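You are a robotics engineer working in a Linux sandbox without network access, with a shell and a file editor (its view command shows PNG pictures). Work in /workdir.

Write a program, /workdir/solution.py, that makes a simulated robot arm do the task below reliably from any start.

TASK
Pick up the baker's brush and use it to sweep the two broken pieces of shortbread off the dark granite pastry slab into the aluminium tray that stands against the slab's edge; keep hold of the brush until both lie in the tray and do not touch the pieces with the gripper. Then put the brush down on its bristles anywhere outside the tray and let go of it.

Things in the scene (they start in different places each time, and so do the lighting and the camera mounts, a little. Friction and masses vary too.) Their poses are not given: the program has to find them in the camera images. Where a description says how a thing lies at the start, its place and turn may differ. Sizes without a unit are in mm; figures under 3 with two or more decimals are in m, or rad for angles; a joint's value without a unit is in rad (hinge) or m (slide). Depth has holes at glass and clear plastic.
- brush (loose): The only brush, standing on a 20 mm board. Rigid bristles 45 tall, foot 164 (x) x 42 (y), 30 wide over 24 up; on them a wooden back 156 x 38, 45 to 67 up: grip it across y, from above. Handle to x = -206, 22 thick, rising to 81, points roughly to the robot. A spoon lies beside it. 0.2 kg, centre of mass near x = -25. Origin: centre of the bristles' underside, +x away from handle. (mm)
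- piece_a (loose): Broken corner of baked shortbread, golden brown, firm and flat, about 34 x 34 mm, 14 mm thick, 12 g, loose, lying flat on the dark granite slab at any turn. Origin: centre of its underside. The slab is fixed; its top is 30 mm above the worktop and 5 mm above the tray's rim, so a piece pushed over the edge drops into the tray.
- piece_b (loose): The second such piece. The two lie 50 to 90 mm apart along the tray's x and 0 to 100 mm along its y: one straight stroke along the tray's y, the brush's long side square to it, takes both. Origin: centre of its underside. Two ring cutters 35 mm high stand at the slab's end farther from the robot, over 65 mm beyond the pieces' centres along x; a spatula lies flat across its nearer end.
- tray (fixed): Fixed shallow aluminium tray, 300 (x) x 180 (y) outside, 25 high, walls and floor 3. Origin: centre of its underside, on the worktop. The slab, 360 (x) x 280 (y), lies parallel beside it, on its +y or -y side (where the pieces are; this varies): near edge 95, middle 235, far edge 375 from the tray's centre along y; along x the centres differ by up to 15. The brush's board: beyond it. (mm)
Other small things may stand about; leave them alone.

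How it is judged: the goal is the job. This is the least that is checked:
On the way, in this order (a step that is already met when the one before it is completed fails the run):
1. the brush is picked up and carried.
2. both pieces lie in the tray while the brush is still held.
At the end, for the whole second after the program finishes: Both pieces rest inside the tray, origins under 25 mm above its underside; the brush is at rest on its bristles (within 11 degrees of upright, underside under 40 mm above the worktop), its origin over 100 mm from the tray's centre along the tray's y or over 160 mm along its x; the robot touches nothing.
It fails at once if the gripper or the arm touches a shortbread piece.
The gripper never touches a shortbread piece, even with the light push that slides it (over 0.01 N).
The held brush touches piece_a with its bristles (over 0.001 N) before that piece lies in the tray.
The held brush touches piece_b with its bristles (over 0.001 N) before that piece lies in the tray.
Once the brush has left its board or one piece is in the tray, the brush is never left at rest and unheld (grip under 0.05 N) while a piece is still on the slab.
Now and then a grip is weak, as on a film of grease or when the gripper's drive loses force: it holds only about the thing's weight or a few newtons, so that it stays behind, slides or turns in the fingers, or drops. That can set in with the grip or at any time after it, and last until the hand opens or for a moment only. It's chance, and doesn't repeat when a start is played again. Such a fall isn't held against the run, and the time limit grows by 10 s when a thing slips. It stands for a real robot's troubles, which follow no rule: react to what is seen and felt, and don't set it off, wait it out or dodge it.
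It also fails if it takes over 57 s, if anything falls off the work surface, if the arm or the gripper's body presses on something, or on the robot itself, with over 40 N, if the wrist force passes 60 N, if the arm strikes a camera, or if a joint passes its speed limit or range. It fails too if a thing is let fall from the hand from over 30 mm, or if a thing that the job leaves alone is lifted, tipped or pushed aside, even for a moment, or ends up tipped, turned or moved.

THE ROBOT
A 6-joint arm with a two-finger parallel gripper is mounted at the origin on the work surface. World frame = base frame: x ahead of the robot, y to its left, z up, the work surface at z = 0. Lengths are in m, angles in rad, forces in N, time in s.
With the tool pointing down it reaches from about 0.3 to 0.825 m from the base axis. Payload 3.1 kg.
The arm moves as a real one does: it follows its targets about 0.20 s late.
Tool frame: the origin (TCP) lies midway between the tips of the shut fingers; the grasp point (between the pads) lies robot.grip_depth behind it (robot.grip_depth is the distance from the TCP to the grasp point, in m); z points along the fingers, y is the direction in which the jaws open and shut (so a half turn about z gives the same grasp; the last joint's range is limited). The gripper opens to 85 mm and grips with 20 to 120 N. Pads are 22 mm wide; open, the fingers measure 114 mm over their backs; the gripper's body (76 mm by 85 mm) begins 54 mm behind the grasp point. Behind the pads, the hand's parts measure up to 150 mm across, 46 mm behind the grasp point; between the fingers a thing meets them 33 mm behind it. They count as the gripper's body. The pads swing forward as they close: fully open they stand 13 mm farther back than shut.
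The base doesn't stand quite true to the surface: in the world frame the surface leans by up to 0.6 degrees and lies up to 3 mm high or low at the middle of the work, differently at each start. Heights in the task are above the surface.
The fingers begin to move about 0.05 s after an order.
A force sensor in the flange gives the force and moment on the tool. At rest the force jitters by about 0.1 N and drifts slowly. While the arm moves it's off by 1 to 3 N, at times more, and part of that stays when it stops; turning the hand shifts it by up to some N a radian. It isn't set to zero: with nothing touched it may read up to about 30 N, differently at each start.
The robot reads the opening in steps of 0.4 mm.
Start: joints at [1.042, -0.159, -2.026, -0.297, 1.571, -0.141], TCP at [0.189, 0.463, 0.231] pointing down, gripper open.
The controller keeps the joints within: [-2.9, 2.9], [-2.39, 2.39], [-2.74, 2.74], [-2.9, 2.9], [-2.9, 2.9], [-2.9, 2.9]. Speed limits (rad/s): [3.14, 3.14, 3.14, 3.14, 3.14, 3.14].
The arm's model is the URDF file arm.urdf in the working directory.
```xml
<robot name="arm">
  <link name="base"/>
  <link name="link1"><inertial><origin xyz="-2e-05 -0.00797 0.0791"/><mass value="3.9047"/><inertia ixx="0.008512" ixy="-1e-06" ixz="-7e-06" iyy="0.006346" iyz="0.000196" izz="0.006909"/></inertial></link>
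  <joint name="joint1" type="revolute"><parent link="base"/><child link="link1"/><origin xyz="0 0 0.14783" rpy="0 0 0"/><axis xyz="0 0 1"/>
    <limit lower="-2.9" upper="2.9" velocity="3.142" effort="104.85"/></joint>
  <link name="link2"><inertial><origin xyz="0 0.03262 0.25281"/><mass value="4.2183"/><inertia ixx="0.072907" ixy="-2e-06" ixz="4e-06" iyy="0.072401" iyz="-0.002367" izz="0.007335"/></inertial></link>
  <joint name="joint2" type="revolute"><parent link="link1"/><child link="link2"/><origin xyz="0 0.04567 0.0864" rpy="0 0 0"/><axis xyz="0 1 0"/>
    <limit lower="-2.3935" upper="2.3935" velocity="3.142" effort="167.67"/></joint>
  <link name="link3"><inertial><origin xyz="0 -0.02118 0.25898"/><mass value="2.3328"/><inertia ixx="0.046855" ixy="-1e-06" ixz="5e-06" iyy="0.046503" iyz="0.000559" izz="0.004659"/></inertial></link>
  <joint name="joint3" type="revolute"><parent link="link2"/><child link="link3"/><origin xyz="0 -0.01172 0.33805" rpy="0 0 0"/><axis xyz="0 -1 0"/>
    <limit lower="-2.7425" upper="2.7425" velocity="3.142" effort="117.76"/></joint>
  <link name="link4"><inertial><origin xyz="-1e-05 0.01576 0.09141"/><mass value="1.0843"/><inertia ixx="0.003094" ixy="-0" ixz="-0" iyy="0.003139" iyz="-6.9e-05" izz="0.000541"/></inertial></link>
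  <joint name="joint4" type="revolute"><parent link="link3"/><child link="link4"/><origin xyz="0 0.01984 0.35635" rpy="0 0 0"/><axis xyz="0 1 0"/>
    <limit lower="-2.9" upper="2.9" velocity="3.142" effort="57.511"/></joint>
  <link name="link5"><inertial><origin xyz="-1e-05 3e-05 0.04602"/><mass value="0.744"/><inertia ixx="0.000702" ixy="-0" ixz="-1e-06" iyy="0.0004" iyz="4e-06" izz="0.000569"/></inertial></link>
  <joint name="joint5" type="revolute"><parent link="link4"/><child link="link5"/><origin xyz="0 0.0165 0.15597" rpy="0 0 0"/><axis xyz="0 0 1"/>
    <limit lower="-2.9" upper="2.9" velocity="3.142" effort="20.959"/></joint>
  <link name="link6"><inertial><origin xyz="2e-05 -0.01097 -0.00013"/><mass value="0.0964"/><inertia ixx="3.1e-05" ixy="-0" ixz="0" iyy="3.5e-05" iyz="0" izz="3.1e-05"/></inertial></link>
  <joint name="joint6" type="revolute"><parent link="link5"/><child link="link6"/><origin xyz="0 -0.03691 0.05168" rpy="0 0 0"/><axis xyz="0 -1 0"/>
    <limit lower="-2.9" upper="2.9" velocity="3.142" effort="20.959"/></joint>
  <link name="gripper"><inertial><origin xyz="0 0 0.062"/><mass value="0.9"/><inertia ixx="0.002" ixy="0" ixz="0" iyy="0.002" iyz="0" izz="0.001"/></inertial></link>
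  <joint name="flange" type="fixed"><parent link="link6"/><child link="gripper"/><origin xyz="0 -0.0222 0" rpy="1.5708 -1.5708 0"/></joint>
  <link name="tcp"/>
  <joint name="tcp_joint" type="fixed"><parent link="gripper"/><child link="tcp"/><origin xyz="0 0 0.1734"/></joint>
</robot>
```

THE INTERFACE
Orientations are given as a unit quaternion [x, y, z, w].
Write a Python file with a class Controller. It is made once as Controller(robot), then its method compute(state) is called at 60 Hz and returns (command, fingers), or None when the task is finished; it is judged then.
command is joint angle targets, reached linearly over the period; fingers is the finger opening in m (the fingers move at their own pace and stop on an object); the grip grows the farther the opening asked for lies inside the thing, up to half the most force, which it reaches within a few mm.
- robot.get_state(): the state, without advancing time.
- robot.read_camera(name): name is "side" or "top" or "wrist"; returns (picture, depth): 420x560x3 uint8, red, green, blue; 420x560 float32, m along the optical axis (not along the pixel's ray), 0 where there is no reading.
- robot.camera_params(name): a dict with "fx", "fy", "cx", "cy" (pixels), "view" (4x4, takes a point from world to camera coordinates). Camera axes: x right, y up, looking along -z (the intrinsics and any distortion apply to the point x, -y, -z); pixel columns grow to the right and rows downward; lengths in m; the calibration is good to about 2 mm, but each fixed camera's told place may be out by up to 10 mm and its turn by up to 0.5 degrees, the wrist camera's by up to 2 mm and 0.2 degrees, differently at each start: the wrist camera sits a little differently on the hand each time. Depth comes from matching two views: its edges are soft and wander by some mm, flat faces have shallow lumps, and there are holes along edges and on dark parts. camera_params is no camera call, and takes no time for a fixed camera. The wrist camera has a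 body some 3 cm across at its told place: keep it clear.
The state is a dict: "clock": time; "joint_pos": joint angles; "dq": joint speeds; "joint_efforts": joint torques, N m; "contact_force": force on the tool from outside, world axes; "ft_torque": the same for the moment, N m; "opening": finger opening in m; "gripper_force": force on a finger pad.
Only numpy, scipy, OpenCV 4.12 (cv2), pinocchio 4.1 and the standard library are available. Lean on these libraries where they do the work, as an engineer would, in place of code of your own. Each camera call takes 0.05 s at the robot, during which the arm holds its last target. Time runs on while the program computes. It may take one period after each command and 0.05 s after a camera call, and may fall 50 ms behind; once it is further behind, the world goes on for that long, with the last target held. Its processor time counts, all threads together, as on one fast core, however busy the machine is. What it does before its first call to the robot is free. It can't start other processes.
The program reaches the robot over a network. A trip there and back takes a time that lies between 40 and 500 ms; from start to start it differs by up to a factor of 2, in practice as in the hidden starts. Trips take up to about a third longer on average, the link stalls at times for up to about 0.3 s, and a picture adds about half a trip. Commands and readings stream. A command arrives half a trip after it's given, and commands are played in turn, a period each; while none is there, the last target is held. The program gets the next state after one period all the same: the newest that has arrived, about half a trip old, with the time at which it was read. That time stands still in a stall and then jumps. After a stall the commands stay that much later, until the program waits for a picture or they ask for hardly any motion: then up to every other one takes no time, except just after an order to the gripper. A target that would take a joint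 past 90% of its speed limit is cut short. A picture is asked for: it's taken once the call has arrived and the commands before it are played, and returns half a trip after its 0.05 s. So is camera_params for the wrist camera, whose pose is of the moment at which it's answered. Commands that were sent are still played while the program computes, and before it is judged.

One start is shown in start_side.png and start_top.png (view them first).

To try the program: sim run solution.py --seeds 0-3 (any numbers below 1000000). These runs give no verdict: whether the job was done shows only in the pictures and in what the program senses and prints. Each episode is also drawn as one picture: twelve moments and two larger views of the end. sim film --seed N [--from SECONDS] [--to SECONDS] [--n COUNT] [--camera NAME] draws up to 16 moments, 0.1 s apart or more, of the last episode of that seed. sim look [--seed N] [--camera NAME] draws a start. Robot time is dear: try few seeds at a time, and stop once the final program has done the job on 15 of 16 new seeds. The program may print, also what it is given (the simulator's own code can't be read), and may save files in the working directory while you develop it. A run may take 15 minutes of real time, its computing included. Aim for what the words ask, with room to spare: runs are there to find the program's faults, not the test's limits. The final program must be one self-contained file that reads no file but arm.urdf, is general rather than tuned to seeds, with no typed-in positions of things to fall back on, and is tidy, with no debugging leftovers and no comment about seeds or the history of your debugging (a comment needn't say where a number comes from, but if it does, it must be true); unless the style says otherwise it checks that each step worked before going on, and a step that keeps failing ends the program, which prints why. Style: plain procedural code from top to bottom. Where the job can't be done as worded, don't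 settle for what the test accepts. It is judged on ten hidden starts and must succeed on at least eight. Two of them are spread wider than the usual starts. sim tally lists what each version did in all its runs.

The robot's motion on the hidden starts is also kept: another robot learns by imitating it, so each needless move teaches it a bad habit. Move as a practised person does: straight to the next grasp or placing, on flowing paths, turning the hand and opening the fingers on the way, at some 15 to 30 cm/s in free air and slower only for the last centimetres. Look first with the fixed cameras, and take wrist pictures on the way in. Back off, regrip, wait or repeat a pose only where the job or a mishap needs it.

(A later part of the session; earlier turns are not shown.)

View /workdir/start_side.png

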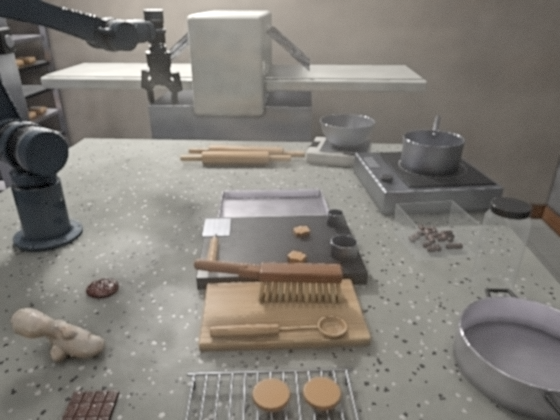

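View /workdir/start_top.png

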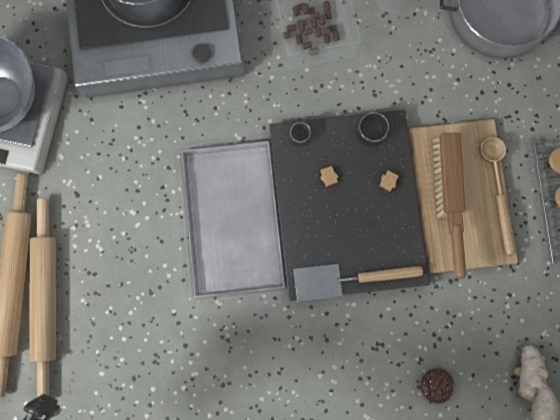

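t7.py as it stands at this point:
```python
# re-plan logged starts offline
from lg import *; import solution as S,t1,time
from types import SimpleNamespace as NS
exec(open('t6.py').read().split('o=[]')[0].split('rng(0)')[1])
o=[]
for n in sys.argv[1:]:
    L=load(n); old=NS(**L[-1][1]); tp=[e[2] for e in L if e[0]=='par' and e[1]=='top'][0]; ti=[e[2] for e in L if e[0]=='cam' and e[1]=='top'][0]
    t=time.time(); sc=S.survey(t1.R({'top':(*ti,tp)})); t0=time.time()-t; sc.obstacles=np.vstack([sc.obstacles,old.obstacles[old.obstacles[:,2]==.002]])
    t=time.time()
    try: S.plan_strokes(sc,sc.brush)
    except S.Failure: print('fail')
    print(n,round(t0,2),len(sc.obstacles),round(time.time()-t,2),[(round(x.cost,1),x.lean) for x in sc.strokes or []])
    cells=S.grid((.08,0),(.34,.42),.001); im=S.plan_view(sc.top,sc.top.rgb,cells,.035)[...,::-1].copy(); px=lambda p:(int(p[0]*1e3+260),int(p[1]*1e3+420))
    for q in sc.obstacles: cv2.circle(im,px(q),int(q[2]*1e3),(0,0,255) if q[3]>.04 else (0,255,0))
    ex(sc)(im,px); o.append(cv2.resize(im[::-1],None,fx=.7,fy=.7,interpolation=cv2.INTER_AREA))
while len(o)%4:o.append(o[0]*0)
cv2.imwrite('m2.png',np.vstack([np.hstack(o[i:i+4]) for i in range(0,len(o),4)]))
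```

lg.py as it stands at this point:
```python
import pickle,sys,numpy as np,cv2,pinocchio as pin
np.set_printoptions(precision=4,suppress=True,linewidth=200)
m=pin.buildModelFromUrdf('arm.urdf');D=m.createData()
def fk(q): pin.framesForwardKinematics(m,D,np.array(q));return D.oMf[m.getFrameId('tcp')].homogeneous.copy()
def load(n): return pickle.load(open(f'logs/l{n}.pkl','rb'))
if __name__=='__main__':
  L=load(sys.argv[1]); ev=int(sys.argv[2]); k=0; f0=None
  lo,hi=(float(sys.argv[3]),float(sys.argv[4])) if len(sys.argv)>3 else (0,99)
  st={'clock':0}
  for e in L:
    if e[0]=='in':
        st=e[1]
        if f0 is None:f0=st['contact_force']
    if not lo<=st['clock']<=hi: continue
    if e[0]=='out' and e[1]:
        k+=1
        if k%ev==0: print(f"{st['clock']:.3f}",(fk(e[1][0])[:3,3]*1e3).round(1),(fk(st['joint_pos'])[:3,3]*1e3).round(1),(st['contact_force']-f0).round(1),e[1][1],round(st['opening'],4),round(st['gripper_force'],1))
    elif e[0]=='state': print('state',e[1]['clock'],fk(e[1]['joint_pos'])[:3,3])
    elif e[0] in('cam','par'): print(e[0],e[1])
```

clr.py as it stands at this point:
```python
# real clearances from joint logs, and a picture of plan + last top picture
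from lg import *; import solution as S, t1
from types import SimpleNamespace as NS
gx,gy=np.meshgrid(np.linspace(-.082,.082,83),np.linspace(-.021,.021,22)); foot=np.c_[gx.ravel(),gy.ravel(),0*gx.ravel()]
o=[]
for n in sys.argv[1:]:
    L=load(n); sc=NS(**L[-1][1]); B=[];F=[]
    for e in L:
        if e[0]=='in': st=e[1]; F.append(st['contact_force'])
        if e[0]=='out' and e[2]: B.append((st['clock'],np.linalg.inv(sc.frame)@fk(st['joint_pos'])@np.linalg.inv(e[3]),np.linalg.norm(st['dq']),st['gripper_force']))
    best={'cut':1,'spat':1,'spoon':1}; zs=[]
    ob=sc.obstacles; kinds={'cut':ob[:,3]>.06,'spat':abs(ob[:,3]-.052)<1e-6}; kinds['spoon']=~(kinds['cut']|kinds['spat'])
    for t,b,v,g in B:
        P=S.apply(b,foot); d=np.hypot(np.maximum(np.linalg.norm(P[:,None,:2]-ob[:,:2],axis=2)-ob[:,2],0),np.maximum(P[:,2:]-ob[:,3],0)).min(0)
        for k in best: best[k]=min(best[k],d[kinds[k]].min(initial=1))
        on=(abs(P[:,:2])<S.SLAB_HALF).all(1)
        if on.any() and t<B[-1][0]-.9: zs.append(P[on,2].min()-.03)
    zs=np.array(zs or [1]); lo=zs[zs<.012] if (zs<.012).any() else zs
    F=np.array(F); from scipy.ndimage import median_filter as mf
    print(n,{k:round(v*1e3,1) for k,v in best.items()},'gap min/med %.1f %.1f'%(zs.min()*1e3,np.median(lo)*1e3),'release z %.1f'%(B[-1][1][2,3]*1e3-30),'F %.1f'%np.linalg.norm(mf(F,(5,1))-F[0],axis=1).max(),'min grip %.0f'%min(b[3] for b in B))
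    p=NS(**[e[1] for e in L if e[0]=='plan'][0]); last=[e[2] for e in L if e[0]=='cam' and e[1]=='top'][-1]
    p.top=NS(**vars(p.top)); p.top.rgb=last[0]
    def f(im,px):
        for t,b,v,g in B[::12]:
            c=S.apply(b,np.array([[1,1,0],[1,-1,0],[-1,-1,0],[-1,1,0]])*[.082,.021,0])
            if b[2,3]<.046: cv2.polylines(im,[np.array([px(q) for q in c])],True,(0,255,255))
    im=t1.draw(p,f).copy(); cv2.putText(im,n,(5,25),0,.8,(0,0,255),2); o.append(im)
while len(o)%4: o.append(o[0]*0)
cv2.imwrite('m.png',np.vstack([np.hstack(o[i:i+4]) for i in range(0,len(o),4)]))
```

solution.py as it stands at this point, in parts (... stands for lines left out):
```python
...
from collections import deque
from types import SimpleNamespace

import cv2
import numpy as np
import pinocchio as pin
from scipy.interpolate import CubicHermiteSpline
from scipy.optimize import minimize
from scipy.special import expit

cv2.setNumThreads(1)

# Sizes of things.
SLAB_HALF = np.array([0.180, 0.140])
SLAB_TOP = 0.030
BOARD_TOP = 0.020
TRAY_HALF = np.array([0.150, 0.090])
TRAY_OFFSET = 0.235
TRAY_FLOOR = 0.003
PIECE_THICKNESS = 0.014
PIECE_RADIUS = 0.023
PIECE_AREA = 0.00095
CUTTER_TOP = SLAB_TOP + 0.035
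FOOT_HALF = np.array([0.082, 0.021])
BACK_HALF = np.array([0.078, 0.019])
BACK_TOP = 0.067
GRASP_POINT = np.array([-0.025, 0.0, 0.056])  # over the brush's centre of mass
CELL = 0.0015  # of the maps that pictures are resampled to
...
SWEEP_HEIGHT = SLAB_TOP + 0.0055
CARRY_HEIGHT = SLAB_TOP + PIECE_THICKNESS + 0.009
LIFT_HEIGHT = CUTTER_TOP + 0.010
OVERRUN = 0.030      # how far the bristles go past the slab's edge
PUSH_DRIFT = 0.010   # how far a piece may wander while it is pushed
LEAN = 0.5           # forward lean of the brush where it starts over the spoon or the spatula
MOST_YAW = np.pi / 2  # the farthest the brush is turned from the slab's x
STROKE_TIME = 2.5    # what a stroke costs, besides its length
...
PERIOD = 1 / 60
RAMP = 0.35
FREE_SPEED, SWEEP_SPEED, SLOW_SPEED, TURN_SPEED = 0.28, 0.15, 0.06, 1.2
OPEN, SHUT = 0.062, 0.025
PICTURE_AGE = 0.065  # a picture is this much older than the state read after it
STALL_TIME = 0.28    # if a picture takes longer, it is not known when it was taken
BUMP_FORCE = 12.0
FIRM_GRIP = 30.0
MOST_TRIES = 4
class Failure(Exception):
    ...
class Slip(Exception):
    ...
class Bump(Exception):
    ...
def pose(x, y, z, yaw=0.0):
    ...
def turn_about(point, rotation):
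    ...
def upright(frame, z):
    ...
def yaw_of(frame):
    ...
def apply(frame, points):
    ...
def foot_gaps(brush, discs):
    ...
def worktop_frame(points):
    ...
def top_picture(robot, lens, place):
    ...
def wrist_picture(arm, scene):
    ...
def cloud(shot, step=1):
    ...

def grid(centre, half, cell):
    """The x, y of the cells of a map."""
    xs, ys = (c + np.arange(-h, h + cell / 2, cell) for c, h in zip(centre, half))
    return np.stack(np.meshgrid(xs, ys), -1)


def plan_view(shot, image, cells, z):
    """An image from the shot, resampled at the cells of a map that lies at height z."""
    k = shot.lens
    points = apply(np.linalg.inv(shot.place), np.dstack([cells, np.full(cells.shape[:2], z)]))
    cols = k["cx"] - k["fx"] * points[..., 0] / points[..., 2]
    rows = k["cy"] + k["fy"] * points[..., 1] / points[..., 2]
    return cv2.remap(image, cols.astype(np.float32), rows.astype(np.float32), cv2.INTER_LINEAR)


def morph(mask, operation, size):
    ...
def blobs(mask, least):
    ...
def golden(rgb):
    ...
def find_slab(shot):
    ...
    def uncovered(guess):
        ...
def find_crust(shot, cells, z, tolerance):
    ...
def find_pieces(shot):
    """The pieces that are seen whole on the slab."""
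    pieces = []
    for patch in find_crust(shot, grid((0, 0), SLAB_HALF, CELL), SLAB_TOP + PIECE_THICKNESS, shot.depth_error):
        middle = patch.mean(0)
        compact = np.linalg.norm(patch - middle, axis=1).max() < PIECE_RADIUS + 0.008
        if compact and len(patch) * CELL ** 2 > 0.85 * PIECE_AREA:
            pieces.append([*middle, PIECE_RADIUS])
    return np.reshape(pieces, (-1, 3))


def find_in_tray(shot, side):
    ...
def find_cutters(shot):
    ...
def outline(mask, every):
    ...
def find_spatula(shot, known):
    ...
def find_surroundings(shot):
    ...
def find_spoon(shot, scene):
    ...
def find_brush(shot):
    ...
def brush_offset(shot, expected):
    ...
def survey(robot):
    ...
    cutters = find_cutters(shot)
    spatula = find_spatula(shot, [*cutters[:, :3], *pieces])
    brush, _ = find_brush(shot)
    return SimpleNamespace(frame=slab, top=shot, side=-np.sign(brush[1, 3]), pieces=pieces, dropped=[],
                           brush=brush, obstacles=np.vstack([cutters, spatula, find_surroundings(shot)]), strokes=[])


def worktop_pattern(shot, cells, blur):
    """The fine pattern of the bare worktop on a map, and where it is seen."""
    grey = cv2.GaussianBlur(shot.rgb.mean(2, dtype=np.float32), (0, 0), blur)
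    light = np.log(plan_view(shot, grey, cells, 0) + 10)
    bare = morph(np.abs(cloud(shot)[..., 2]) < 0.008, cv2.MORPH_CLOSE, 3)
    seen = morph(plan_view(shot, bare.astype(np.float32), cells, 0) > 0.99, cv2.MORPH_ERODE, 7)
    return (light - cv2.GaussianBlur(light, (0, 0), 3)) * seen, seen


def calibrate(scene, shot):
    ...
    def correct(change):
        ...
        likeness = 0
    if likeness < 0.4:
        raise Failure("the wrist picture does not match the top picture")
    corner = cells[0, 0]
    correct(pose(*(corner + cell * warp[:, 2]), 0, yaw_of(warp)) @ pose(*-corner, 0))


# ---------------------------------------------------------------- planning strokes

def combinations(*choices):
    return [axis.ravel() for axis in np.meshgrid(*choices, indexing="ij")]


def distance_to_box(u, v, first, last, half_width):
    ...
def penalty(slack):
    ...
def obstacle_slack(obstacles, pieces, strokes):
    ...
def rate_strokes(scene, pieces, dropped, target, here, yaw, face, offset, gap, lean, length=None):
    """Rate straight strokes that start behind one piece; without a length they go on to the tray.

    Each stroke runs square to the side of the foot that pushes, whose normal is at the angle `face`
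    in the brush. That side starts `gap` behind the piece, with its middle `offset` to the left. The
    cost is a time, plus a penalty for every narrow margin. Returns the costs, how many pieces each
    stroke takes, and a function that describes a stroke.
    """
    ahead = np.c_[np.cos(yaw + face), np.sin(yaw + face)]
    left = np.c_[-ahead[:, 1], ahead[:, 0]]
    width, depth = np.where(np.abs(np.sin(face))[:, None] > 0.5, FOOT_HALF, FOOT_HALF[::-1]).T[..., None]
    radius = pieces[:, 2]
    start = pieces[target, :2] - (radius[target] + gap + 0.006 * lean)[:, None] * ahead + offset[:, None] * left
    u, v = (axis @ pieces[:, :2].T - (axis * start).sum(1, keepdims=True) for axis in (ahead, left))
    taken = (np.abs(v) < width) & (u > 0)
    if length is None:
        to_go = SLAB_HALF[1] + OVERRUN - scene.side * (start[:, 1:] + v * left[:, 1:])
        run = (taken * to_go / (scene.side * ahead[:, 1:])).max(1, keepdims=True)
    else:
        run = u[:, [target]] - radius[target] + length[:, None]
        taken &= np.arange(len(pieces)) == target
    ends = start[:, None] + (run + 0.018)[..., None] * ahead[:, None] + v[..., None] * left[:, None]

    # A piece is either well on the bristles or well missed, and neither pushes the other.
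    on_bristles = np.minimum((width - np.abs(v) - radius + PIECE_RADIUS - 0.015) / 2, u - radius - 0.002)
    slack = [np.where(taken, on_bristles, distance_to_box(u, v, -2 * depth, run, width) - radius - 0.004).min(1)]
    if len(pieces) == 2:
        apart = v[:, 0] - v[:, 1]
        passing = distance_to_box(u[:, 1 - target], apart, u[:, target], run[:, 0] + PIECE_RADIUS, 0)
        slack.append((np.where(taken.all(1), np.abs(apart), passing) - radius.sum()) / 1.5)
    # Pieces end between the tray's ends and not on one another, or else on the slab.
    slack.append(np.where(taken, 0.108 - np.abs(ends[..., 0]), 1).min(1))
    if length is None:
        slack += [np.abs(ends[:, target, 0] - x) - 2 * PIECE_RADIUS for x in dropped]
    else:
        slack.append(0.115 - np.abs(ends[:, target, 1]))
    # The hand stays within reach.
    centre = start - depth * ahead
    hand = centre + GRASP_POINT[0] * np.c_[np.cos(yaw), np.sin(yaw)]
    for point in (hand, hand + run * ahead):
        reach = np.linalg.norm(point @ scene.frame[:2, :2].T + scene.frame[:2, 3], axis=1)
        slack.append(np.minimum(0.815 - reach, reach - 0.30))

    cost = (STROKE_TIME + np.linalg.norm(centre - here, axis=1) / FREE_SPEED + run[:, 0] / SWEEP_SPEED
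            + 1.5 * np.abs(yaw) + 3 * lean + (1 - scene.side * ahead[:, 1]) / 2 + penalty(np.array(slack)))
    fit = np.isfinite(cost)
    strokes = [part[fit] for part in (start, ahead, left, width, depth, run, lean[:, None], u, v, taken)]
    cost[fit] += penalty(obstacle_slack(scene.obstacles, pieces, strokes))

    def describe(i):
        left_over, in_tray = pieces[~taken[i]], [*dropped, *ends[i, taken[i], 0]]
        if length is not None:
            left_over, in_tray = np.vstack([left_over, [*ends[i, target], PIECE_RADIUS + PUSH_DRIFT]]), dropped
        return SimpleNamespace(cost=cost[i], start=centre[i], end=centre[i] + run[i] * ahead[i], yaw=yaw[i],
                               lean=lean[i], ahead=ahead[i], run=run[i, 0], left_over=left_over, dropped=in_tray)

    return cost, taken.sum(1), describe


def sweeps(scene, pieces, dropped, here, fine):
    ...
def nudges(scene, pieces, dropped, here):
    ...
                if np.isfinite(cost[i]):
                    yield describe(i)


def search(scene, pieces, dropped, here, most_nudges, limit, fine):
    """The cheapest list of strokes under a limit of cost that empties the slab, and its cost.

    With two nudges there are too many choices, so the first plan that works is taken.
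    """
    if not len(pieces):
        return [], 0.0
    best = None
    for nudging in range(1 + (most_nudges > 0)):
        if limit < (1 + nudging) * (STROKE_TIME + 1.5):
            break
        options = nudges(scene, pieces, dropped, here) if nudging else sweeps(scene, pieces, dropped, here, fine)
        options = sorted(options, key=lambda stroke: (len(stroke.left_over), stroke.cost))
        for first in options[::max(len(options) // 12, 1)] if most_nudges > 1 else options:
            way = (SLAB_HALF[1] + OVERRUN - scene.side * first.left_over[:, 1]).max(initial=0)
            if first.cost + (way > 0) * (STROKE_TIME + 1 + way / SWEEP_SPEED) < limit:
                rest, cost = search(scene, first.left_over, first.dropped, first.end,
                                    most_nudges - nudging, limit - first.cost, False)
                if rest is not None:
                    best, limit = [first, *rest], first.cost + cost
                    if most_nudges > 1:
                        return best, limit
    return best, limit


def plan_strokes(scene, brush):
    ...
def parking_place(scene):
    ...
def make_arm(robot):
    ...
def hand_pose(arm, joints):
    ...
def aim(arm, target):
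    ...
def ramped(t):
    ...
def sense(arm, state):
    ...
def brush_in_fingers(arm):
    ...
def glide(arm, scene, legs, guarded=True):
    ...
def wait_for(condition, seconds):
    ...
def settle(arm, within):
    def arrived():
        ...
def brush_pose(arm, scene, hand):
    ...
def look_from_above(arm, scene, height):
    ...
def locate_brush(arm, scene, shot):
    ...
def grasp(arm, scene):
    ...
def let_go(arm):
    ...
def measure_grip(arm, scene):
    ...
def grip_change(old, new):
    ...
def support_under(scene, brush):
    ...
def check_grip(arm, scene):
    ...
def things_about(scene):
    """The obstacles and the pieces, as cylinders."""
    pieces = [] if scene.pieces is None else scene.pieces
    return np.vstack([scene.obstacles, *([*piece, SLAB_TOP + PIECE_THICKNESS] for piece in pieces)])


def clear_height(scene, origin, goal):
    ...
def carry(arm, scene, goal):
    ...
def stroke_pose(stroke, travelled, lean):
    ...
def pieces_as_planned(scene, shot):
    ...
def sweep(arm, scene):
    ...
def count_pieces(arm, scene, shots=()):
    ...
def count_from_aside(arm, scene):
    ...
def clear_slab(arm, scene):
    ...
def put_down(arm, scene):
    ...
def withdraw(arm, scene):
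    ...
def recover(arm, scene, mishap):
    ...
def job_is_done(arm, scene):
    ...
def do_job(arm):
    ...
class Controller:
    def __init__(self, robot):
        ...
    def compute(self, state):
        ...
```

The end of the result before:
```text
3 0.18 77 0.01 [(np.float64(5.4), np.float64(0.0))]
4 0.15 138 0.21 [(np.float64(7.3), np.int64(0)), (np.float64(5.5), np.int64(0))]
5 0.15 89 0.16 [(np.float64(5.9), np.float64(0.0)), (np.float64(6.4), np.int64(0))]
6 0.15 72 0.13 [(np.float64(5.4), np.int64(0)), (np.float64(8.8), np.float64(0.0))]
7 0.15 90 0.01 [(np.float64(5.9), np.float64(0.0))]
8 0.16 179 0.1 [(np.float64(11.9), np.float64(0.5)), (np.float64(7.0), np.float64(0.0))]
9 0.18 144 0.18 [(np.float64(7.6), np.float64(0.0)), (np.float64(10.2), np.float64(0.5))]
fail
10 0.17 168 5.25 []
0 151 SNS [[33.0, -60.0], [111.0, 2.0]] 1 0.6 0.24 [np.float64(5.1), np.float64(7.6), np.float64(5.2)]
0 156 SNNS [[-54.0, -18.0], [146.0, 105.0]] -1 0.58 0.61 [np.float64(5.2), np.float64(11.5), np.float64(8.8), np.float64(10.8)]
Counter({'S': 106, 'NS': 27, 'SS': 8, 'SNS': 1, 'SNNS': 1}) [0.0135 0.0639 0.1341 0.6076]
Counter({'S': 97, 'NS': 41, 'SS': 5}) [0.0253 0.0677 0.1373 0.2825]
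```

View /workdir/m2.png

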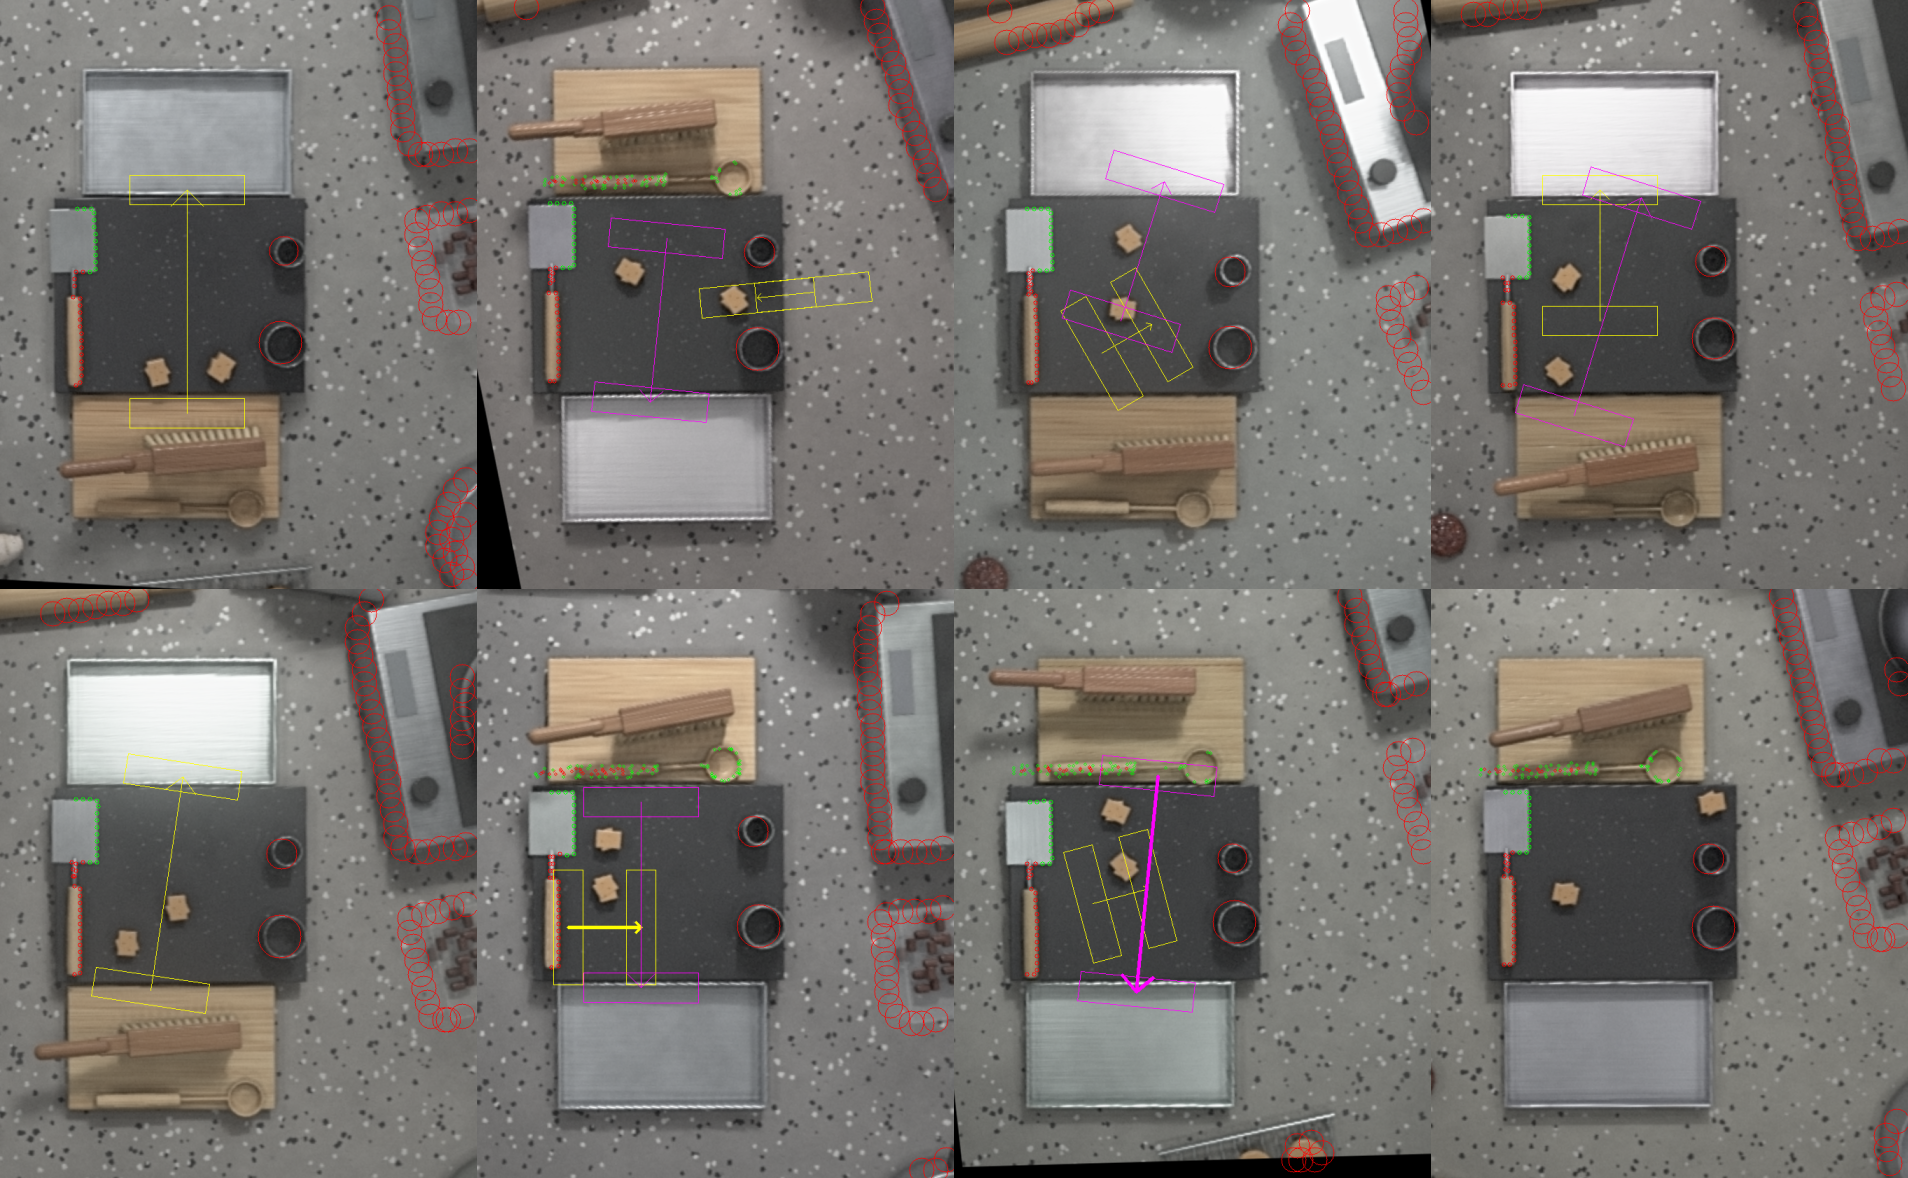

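```bash
cd /workdir; python3 - <<'E'
s=open('solution.py').read()
def rep(a,b):
    global s
    assert s.count(a)==1,a
    s=s.replace(a,b)
rep('''        for first in options[::max(len(options) // 12, 1)] if most_nudges > 1 else options:
''','''        if nudging and most_nudges > 1:
            options = sorted(options, key=lambda stroke: np.abs(stroke.left_over[:, 0]).max() + stroke.cost / 200)[:10]
        for first in options:
''')
rep("With two nudges there are too many choices, so the first plan that works is taken.","Two nudges give too many choices: then only those that bring the pieces well away from the\n    slab's ends are tried first, and the first plan that works is taken.")
rep("0.115 - np.abs(ends[:, target, 1])","0.120 - np.abs(ends[:, target, 1])")
open('solution.py','w').write(s)
E
export OMP_NUM_THREADS=1; python3 t7.py 10; cat solution.py footer.py > dev.py; for s in 44 151 32; do sim run dev.py --seeds $s | grep -v -e '^1 run' -e printed:; done; python3 clr.py 11 12 13
```

View /workdir/m.png

```text
fail
10 0.13 168 2.79 []
seed 44: ran (17.95 s, 0.22 s of it while the program computed)
  peaks (forces smoothed over 0.04 s; joint_speed as a share of its limit): {'wrist_N': 5.99, 'joint_speed': 0.54}
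    plan [[-77.0, -7.0], [-73.0, 62.0]] side -1.0 ['c11.9 yaw1.57 lean0.5 run0.104 left2', 'c7.2 yaw-0.00 lean0.0 run0.265 left0']
    Both pieces lie in the tray and the brush is put down.
    /workdir/logs/l11.pkl
seed 44 drawn, picture: /workdir/pics/film_20_44.png
seed 151: ran (5.38 s, 0.2 s of it while the program computed)
  peaks (forces smoothed over 0.04 s; joint_speed as a share of its limit): {'wrist_N': 2.23, 'joint_speed': 0.25}
    Stopped: the wrist picture does not match the top picture.
    /workdir/logs/l12.pkl
seed 151 drawn, picture: /workdir/pics/film_21_151.png
seed 32: ran (18.83 s, 0.35 s of it while the program computed)
  peaks (forces smoothed over 0.04 s; joint_speed as a share of its limit): {'wrist_N': 4.95, 'joint_speed': 0.3}
    plan [[-67.0, 23.0], [-78.0, -109.0]] side 1.0 ['c5.4 yaw0.00 lean0 run0.186 left1', 'c8.8 yaw-0.30 lean0.0 run0.326 left0']
    Both pieces lie in the tray and the brush is put down.
    /workdir/logs/l13.pkl
seed 32 drawn, picture: /workdir/pics/film_22_32.png
11 {'cut': np.float64(38.4), 'spat': 1000.0, 'spoon': np.float64(4.1)} gap min/med 1.8 5.5 release z 1.9 F 6.4 min grip 63
Traceback (most recent call last):
  File "/workdir/clr.py", line 20, in <module>
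    print(n,{k:round(v*1e3,1) for k,v in best.items()},'gap min/med %.1f %.1f'%(zs.min()*1e3,np.median(lo)*1e3),'release z %.1f'%(B[-1][1][2,3]*1e3-30),'F %.1f'%np.linalg.norm(mf(F,(5,1))-F[0],axis=1).max(),'min grip %.0f'%min(b[3] for b in B))
                                                                                                                                  ~^^^^
IndexError: list index out of range
```

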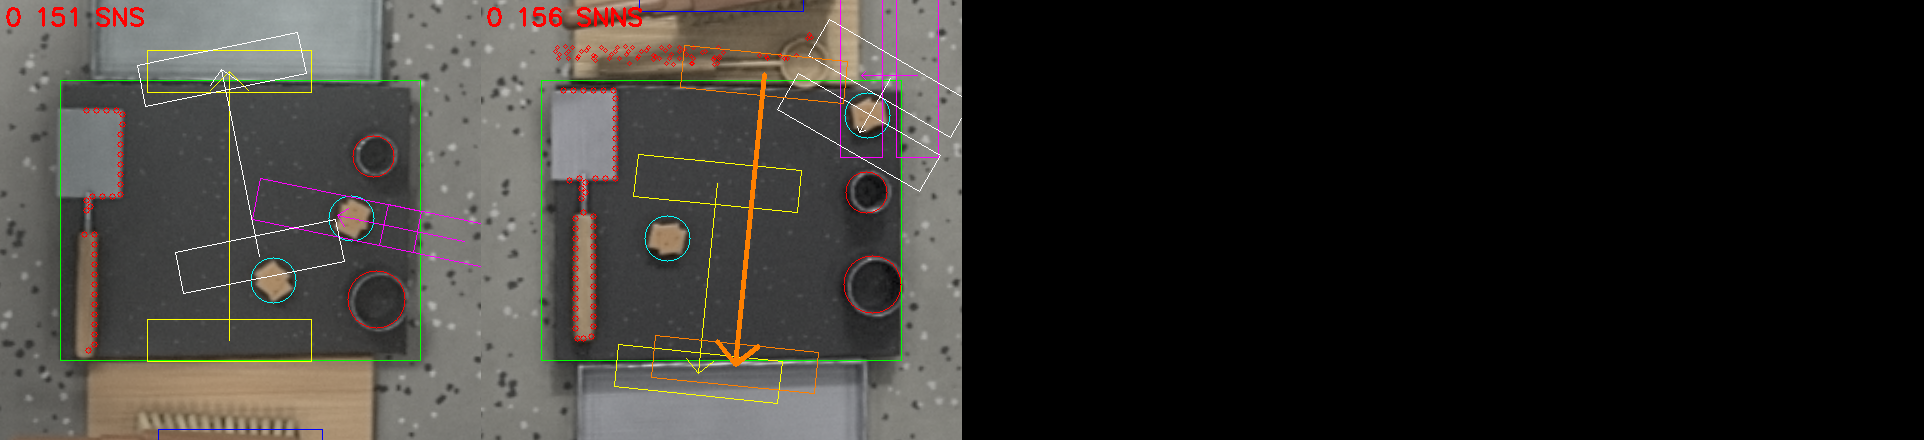

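```bash
cd /workdir; sed -i "s/'spat':abs(ob\[:,3\]-.052)<1e-6/'spat':ob[:,2]==.003/; s/^    best={/    if not B: print(n,'never held'); continue\n    best={/" clr.py; cat > t8.py <<'E'
from lg import *; import solution as S,t1,time
from types import SimpleNamespace as NS
from scipy.interpolate import CubicHermiteSpline as H
ecc=cv2.findTransformECC; G={}
def spy(a,b,w,*r):
    G['i']=(a,b,r[2]); w0=w.copy()
    try: o=ecc(a,b,w,*r)
    except cv2.error as e: print('err',w0[:,2]); raise
    print('  like %.2f'%o[0],w0[:,2],o[1][:,2],'rot %.4f'%o[1][1,0],'seen',r[2].sum()); return o
cv2.findTransformECC=spy; o=[]
for n in sys.argv[1:]:
    L=load(n); tp=[e[2] for e in L if e[0]=='par' and e[1]=='top'][0]; ti=[e[2] for e in L if e[0]=='cam' and e[1]=='top'][0]
    par=[e[2] for e in L if e[0]=='par' and e[1]=='wrist'][0]; st=[e[1] for e in L if e[0]=='state'][0]; M=np.linalg.inv(par['view']@fk(st['joint_pos']))
    sc=S.survey(t1.R({'top':(*ti,tp)})); i=[i for i,e in enumerate(L) if e[0]=='cam' and e[1]=='wrist'][0]; s=L[i+1][1]; p=L[i-1][1]; f0=sc.frame
    q=H([p['clock'],s['clock']],[p['joint_pos'],s['joint_pos']],[p['dq'],s['dq']])(s['clock']-.065)
    sh=NS(rgb=L[i][2][0],depth=L[i][2][1],lens=par,place=np.linalg.inv(sc.frame)@fk(q)@M,depth_error=.005)
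    try: S.calibrate(sc,sh); d=np.linalg.inv(f0)@sc.frame; print(n,(d[:3,3]*1e3).round(1),pin.log3(d[:3,:3]),'brush',((S.find_brush(sh)[0]-sc.brush)[:3,3]*1e3).round(1),'pieces',[((sc.pieces[np.linalg.norm(sc.pieces-x,axis=1).argmin()]-x)[:2]*1e3).round(1) for x in S.find_pieces(sh)])
    except S.Failure as e: print(n,e)
    if n in('12','7'): o.append(np.hstack([cv2.cvtColor(np.clip(128+300*x,0,255).astype(np.uint8),8) for x in G['i'][:2]]+[cv2.resize(sh.rgb[...,::-1],(428,321))]))
cv2.imwrite('m.png',np.vstack(o))
E
OMP_NUM_THREADS=1 python3 t8.py 2 3 4 5 6 7 8 9 10 11 12 13
```

View /workdir/m.png

```text
  like 0.87 [-4.  0.] [-5.9624  0.5813] rot -0.0101 seen 12182
2 [-11.2  -1.9   1. ] [ 0.0057  0.0013 -0.0101] brush [0.4 1.  0.6] pieces [array([-1.3,  0.9])]
  like 0.85 [0. 2.] [-0.4337  2.5742] rot -0.0050 seen 10175
3 [1.8 3.9 3.1] [ 0.0105 -0.0034 -0.005 ] brush [ 2.1 -2.6  1.4] pieces [array([-1. ,  2.4]), array([-1.1,  2.4]), array([114.5,  -1.3])]
  like 0.91 [ 2. -2.] [ 3.2497 -2.0764] rot 0.0056 seen 10465
4 [ 6.  -2.5  1.7] [-0.001   0.0087  0.0056] brush [ 3.   3.6 -0.5] pieces [array([-0.5, -3.1])]
  like 0.91 [ 0. -1.] [-0.1465 -0.8563] rot -0.0048 seen 16150
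5 [ 2.3 -2.8  0.4] [ 0.0118  0.0039 -0.0048] brush [2.9 0.1 1.6] pieces [array([128.1,  80.3])]
  like 0.89 [ 2. -8.] [ 1.0296 -7.6757] rot -0.0054 seen 16180
6 [  5.1 -16.7   2.8] [ 0.0041 -0.0032 -0.0054] brush [6.5 1.3 2.7] pieces [array([-1.7, -1.5])]
  like 0.96 [3. 3.] [2.8752 2.9326] rot -0.0031 seen 17463
7 [7.4 5.  0.7] [-0.0037  0.0063 -0.0031] brush [ 9.6 -1.7  1.2] pieces [array([-1.4,  2.1]), array([ 73.1, -51.9]), array([-0.4,  2.6])]
  like 0.83 [-3.  1.] [-4.8597  1.9251] rot -0.0079 seen 10539
8 [-9.   1.7 -1. ] [-0.0074  0.0005 -0.0079] brush [5.8 2.5 1.8] pieces [array([-1.7, -1. ]), array([-2. , -1.8])]
  like 0.92 [ 1. -1.] [ 0.1865 -1.2202] rot -0.0017 seen 16900
9 [ 0.4 -2.9  1.6] [-0.0018  0.0002 -0.0017] brush [0.3 2.3 1.9] pieces [array([-1.1, -1.7])]
  like 0.82 [-2.  6.] [-3.8135  6.4202] rot -0.0061 seen 9154
10 [-7.1 11.3  1. ] [-0.0013 -0.0025 -0.0061] brush [0.5 2.  0.4] pieces [array([-2.1, -2.5]), array([-0.7, -1.6])]
  like 0.83 [-3.  1.] [-4.8076  1.6349] rot -0.0065 seen 10511
11 [-9.1  1.5 -0.8] [-0.0081  0.0005 -0.0065] brush [6.1 2.3 1.8] pieces [array([-2.1, -1.3]), array([-1.6, -1. ])]
err [ 3. -1.]
12 the wrist picture does not match the top picture
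  like 0.89 [ 2. -8.] [ 1.1357 -7.474 ] rot -0.0050 seen 16216
13 [  5.1 -16.2   3. ] [ 0.005  -0.0039 -0.005 ] brush [6.8 1.2 2.7] pieces [array([-1.8, -1.1])]
```

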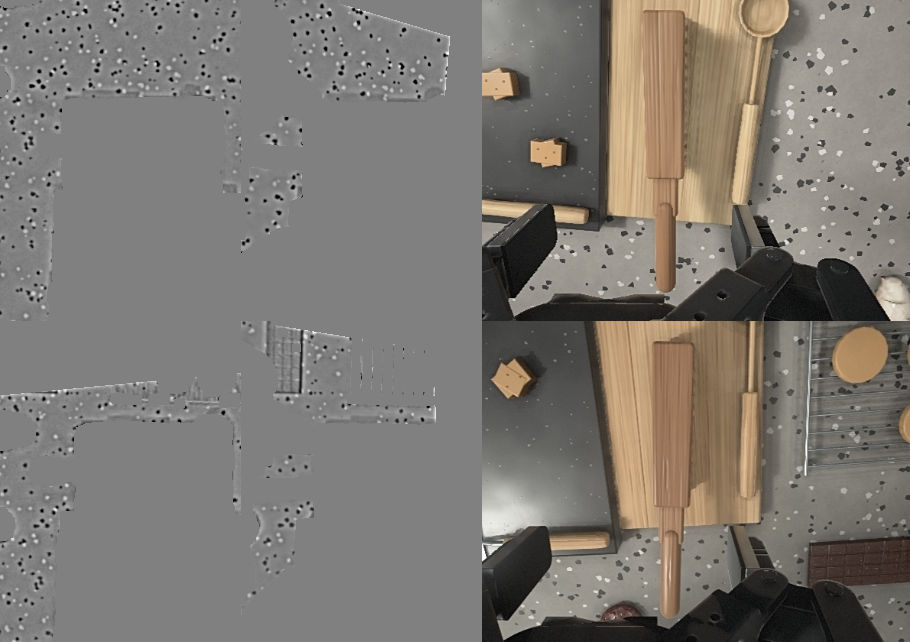

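```bash
cd /workdir; python3 - <<'E'
s=open('solution.py').read()
def rep(a,b):
    global s
    assert s.count(a)==1,a
    s=s.replace(a,b)
def sect(a,b,new):
    global s
    i=s.index(a); j=s.index(b,i); s=s[:i]+new+s[j:]
sect('def plan_view','def morph','''def project(shot, points):
    """The columns and rows at which points appear."""
    k = shot.lens
    x, y, z = np.moveaxis(apply(np.linalg.inv(shot.place), points), -1, 0)
    return k["cx"] - k["fx"] * x / z, k["cy"] + k["fy"] * y / z


def plan_view(shot, image, cells, z):
    """An image from the shot, resampled at the cells of a map that lies at height z."""
    cols, rows = project(shot, np.dstack([cells, np.full(cells.shape[:2], z)]))
    return cv2.remap(image, cols.astype(np.float32), rows.astype(np.float32), cv2.INTER_LINEAR)


''')
sect('def worktop_pattern','# ---------------------------------------------------------------- planning','''def pattern(shot, blur):
    """The fine detail of a picture, without its shading."""
    light = np.log(shot.rgb.mean(2, dtype=np.float32) + 10)
    return np.clip(cv2.GaussianBlur(light, (0, 0), blur) - cv2.GaussianBlur(light, (0, 0), 3 * blur), -0.12, 0.12)


def calibrate(scene, shot):
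    """Move the slab frame to where a wrist picture shows it: level it, then match the top picture."""
    def correct(change):
        scene.frame = scene.frame @ change
        shot.place = np.linalg.inv(change) @ shot.place

    points = cloud(shot, 3)
    on_slab = (np.abs(points[..., :2]) < (0.09, 0.115)).all(2)
    correct(worktop_frame((points - on_slab[..., None] * (0, 0, SLAB_TOP)).reshape(-1, 3)))

    # The low surfaces, away from the edges of the hand and the brush, which hide different things in each view.
    points = cloud(shot, 3)
    low = morph(morph(points[..., 2] < 0.055, cv2.MORPH_CLOSE, 3), cv2.MORPH_ERODE, 7)
    low &= (np.abs(points[..., 1]) < 0.40) & (points[..., 2] < 0.055)
    points, near, far = points[low], pattern(shot, 2.1)[::3, ::3][low], pattern(scene.top, 0.9)

    # First the best shift in whole pixels of the top picture, then the best shift and turn.
    reach, canvas = 15, np.zeros_like(far)
    cols, rows = np.round(project(scene.top, points)).astype(int)
    inside = (cols >= 0) & (cols < far.shape[1]) & (rows >= 0) & (rows < far.shape[0])
    canvas[rows[inside], cols[inside]] = near[inside]
    shift = np.subtract(cv2.minMaxLoc(cv2.matchTemplate(np.pad(far, reach), canvas, cv2.TM_CCORR))[3], reach)
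    shift = scene.top.place[:2, :2] @ (shift * (1, -1)) * scene.top.place[2, 3] / scene.top.lens["fx"]

    def seen_from_top(guess):
        return map_coordinates(far, project(scene.top, apply(pose(*guess[:2], 0, guess[2]), points))[::-1], order=1)

    fit = least_squares(lambda guess: (seen_from_top(guess) - near).astype(float), (*shift, 0), loss="soft_l1",
                        f_scale=0.03, x_scale=(1e-3, 1e-3, 4e-3), max_nfev=12, ftol=1e-4)
    if np.corrcoef(seen_from_top(fit.x), near)[0, 1] < 0.3:
        raise Failure("the wrist picture does not match the top picture")
    correct(np.linalg.inv(pose(*fit.x[:2], 0, fit.x[2])))


''')
rep("map_coordinates(far, project(scene.top, apply(pose(*guess[:2], 0, guess[2]), points))[::-1], order=1)","map_coordinates(far, project(scene.top, apply(pose(*guess[:2], 0, guess[2]), points))[::-1], float, order=1)")
rep("(seen_from_top(guess) - near).astype(float)","seen_from_top(guess) - near")
rep("from scipy.optimize import minimize","from scipy.ndimage import map_coordinates\nfrom scipy.optimize import least_squares, minimize")
rep('''    pieces = []
    for patch in find_crust(shot, grid((0, 0), SLAB_HALF, CELL), SLAB_TOP''','''    cells, pieces = grid((0.02, 0), SLAB_HALF - (0.02, 0), CELL), []  # without the end with the spatula's handle
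    for patch in find_crust(shot, cells, SLAB_TOP''')
open('solution.py','w').write(s)
E
cat > t8.py <<'E'
from lg import *; import solution as S,t1,time
from types import SimpleNamespace as NS
from scipy.interpolate import CubicHermiteSpline as H
cc=np.corrcoef; G=[0]
def spy(*a): r=cc(*a); G[0]=r[0,1]; return r
np.corrcoef=spy
for n in sys.argv[1:]:
    L=load(n); tp=[e[2] for e in L if e[0]=='par' and e[1]=='top'][0]; ti=[e[2] for e in L if e[0]=='cam' and e[1]=='top'][0]
    par=[e[2] for e in L if e[0]=='par' and e[1]=='wrist'][0]; st=[e[1] for e in L if e[0]=='state'][0]; M=np.linalg.inv(par['view']@fk(st['joint_pos']))
    sc=S.survey(t1.R({'top':(*ti,tp)})); f0=sc.frame; E=[]
    for k,i in enumerate([i for i,e in enumerate(L) if e[0]=='cam' and e[1]=='wrist'][:5]):
        s=L[i+1][1]; p=[e[1] for e in L[:i] if e[0] in('in','state')][-1]
        q=H([p['clock'],s['clock']],[p['joint_pos'],s['joint_pos']],[p['dq'],s['dq']])(s['clock']-.065)
        sh=NS(rgb=L[i][2][0],depth=L[i][2][1],lens=par,place=np.linalg.inv(sc.frame)@fk(q)@M,depth_error=.005)
        if k==0: t=time.time(); S.calibrate(sc,sh); t=time.time()-t; d=np.linalg.inv(f0)@sc.frame
        for x in S.find_pieces(sh):
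            e=((sc.pieces[np.linalg.norm(sc.pieces-x,axis=1).argmin()]-x)[:2]*1e3).round(1)
            if abs(e).max()<12: E.append((k,int(x[1]*1e3),*e.tolist()))
    print(n,'t%.2f c%.2f'%(t,G[0]),(d[:3,3]*1e3).round(1),'rot %.4f'%S.yaw_of(d),E)
E
OMP_NUM_THREADS=1 python3 t8.py 2 3 4 5 6 7 8 9 10 11 12 13
```

```text
2 t0.07 c0.61 [-11.8  -3.5   1. ] rot -0.0130 [(0, 109, -1.5, -0.8), (1, 111, -1.8, -2.8), (2, 107, -3.1, 0.8)]
3 t0.05 c0.65 [1.2 4.3 3.1] rot -0.0048 [(0, -105, -1.6, 2.7), (0, -112, -1.5, 2.7), (1, -115, -1.7, 5.3), (2, -106, -0.9, 3.9), (2, -112, -2.9, 2.5)]
4 t0.05 c0.69 [ 5.4 -2.4  1.7] rot 0.0042 [(0, 34, -0.7, -2.8)]
5 t0.05 c0.73 [ 3.3 -2.   0.4] rot -0.0067 []
6 t0.05 c0.74 [  5.6 -15.1   2.8] rot -0.0070 [(0, -109, -1.1, 0.0), (2, -108, -1.8, -1.2)]
7 t0.04 c0.81 [6.5 4.9 0.7] rot -0.0016 [(0, -87, -2.2, 1.7), (0, -38, -1.1, 2.5)]
8 t0.05 c0.66 [-9.2  1.5 -1. ] rot -0.0093 [(0, 63, -1.6, -1.0), (0, -5, -2.0, -1.6)]
9 t0.04 c0.74 [-0.1 -3.3  1.6] rot -0.0030 [(0, 104, -1.8, -1.9), (4, 105, -4.4, -2.8)]
10 t0.04 c0.66 [-6.5 11.7  1. ] rot -0.0037 [(0, -12, -1.5, -2.4), (0, 115, -0.3, -0.8)]
11 t0.05 c0.64 [-9.3  1.4 -0.8] rot -0.0081 [(0, -5, -2.0, -1.5), (0, 63, -1.4, -0.8), (1, 62, -1.1, -0.4), (2, 63, -1.7, -0.7), (3, -7, -0.4, 0.7)]
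12 t0.04 c0.67 [ 6.4 -1.4  2.7] rot -0.0047 [(0, -66, -0.5, 5.0)]
13 t0.05 c0.75 [  5.8 -14.6   3.1] rot -0.0071 [(0, -110, -1.1, 0.6), (3, -110, -1.3, 1.0)]
```

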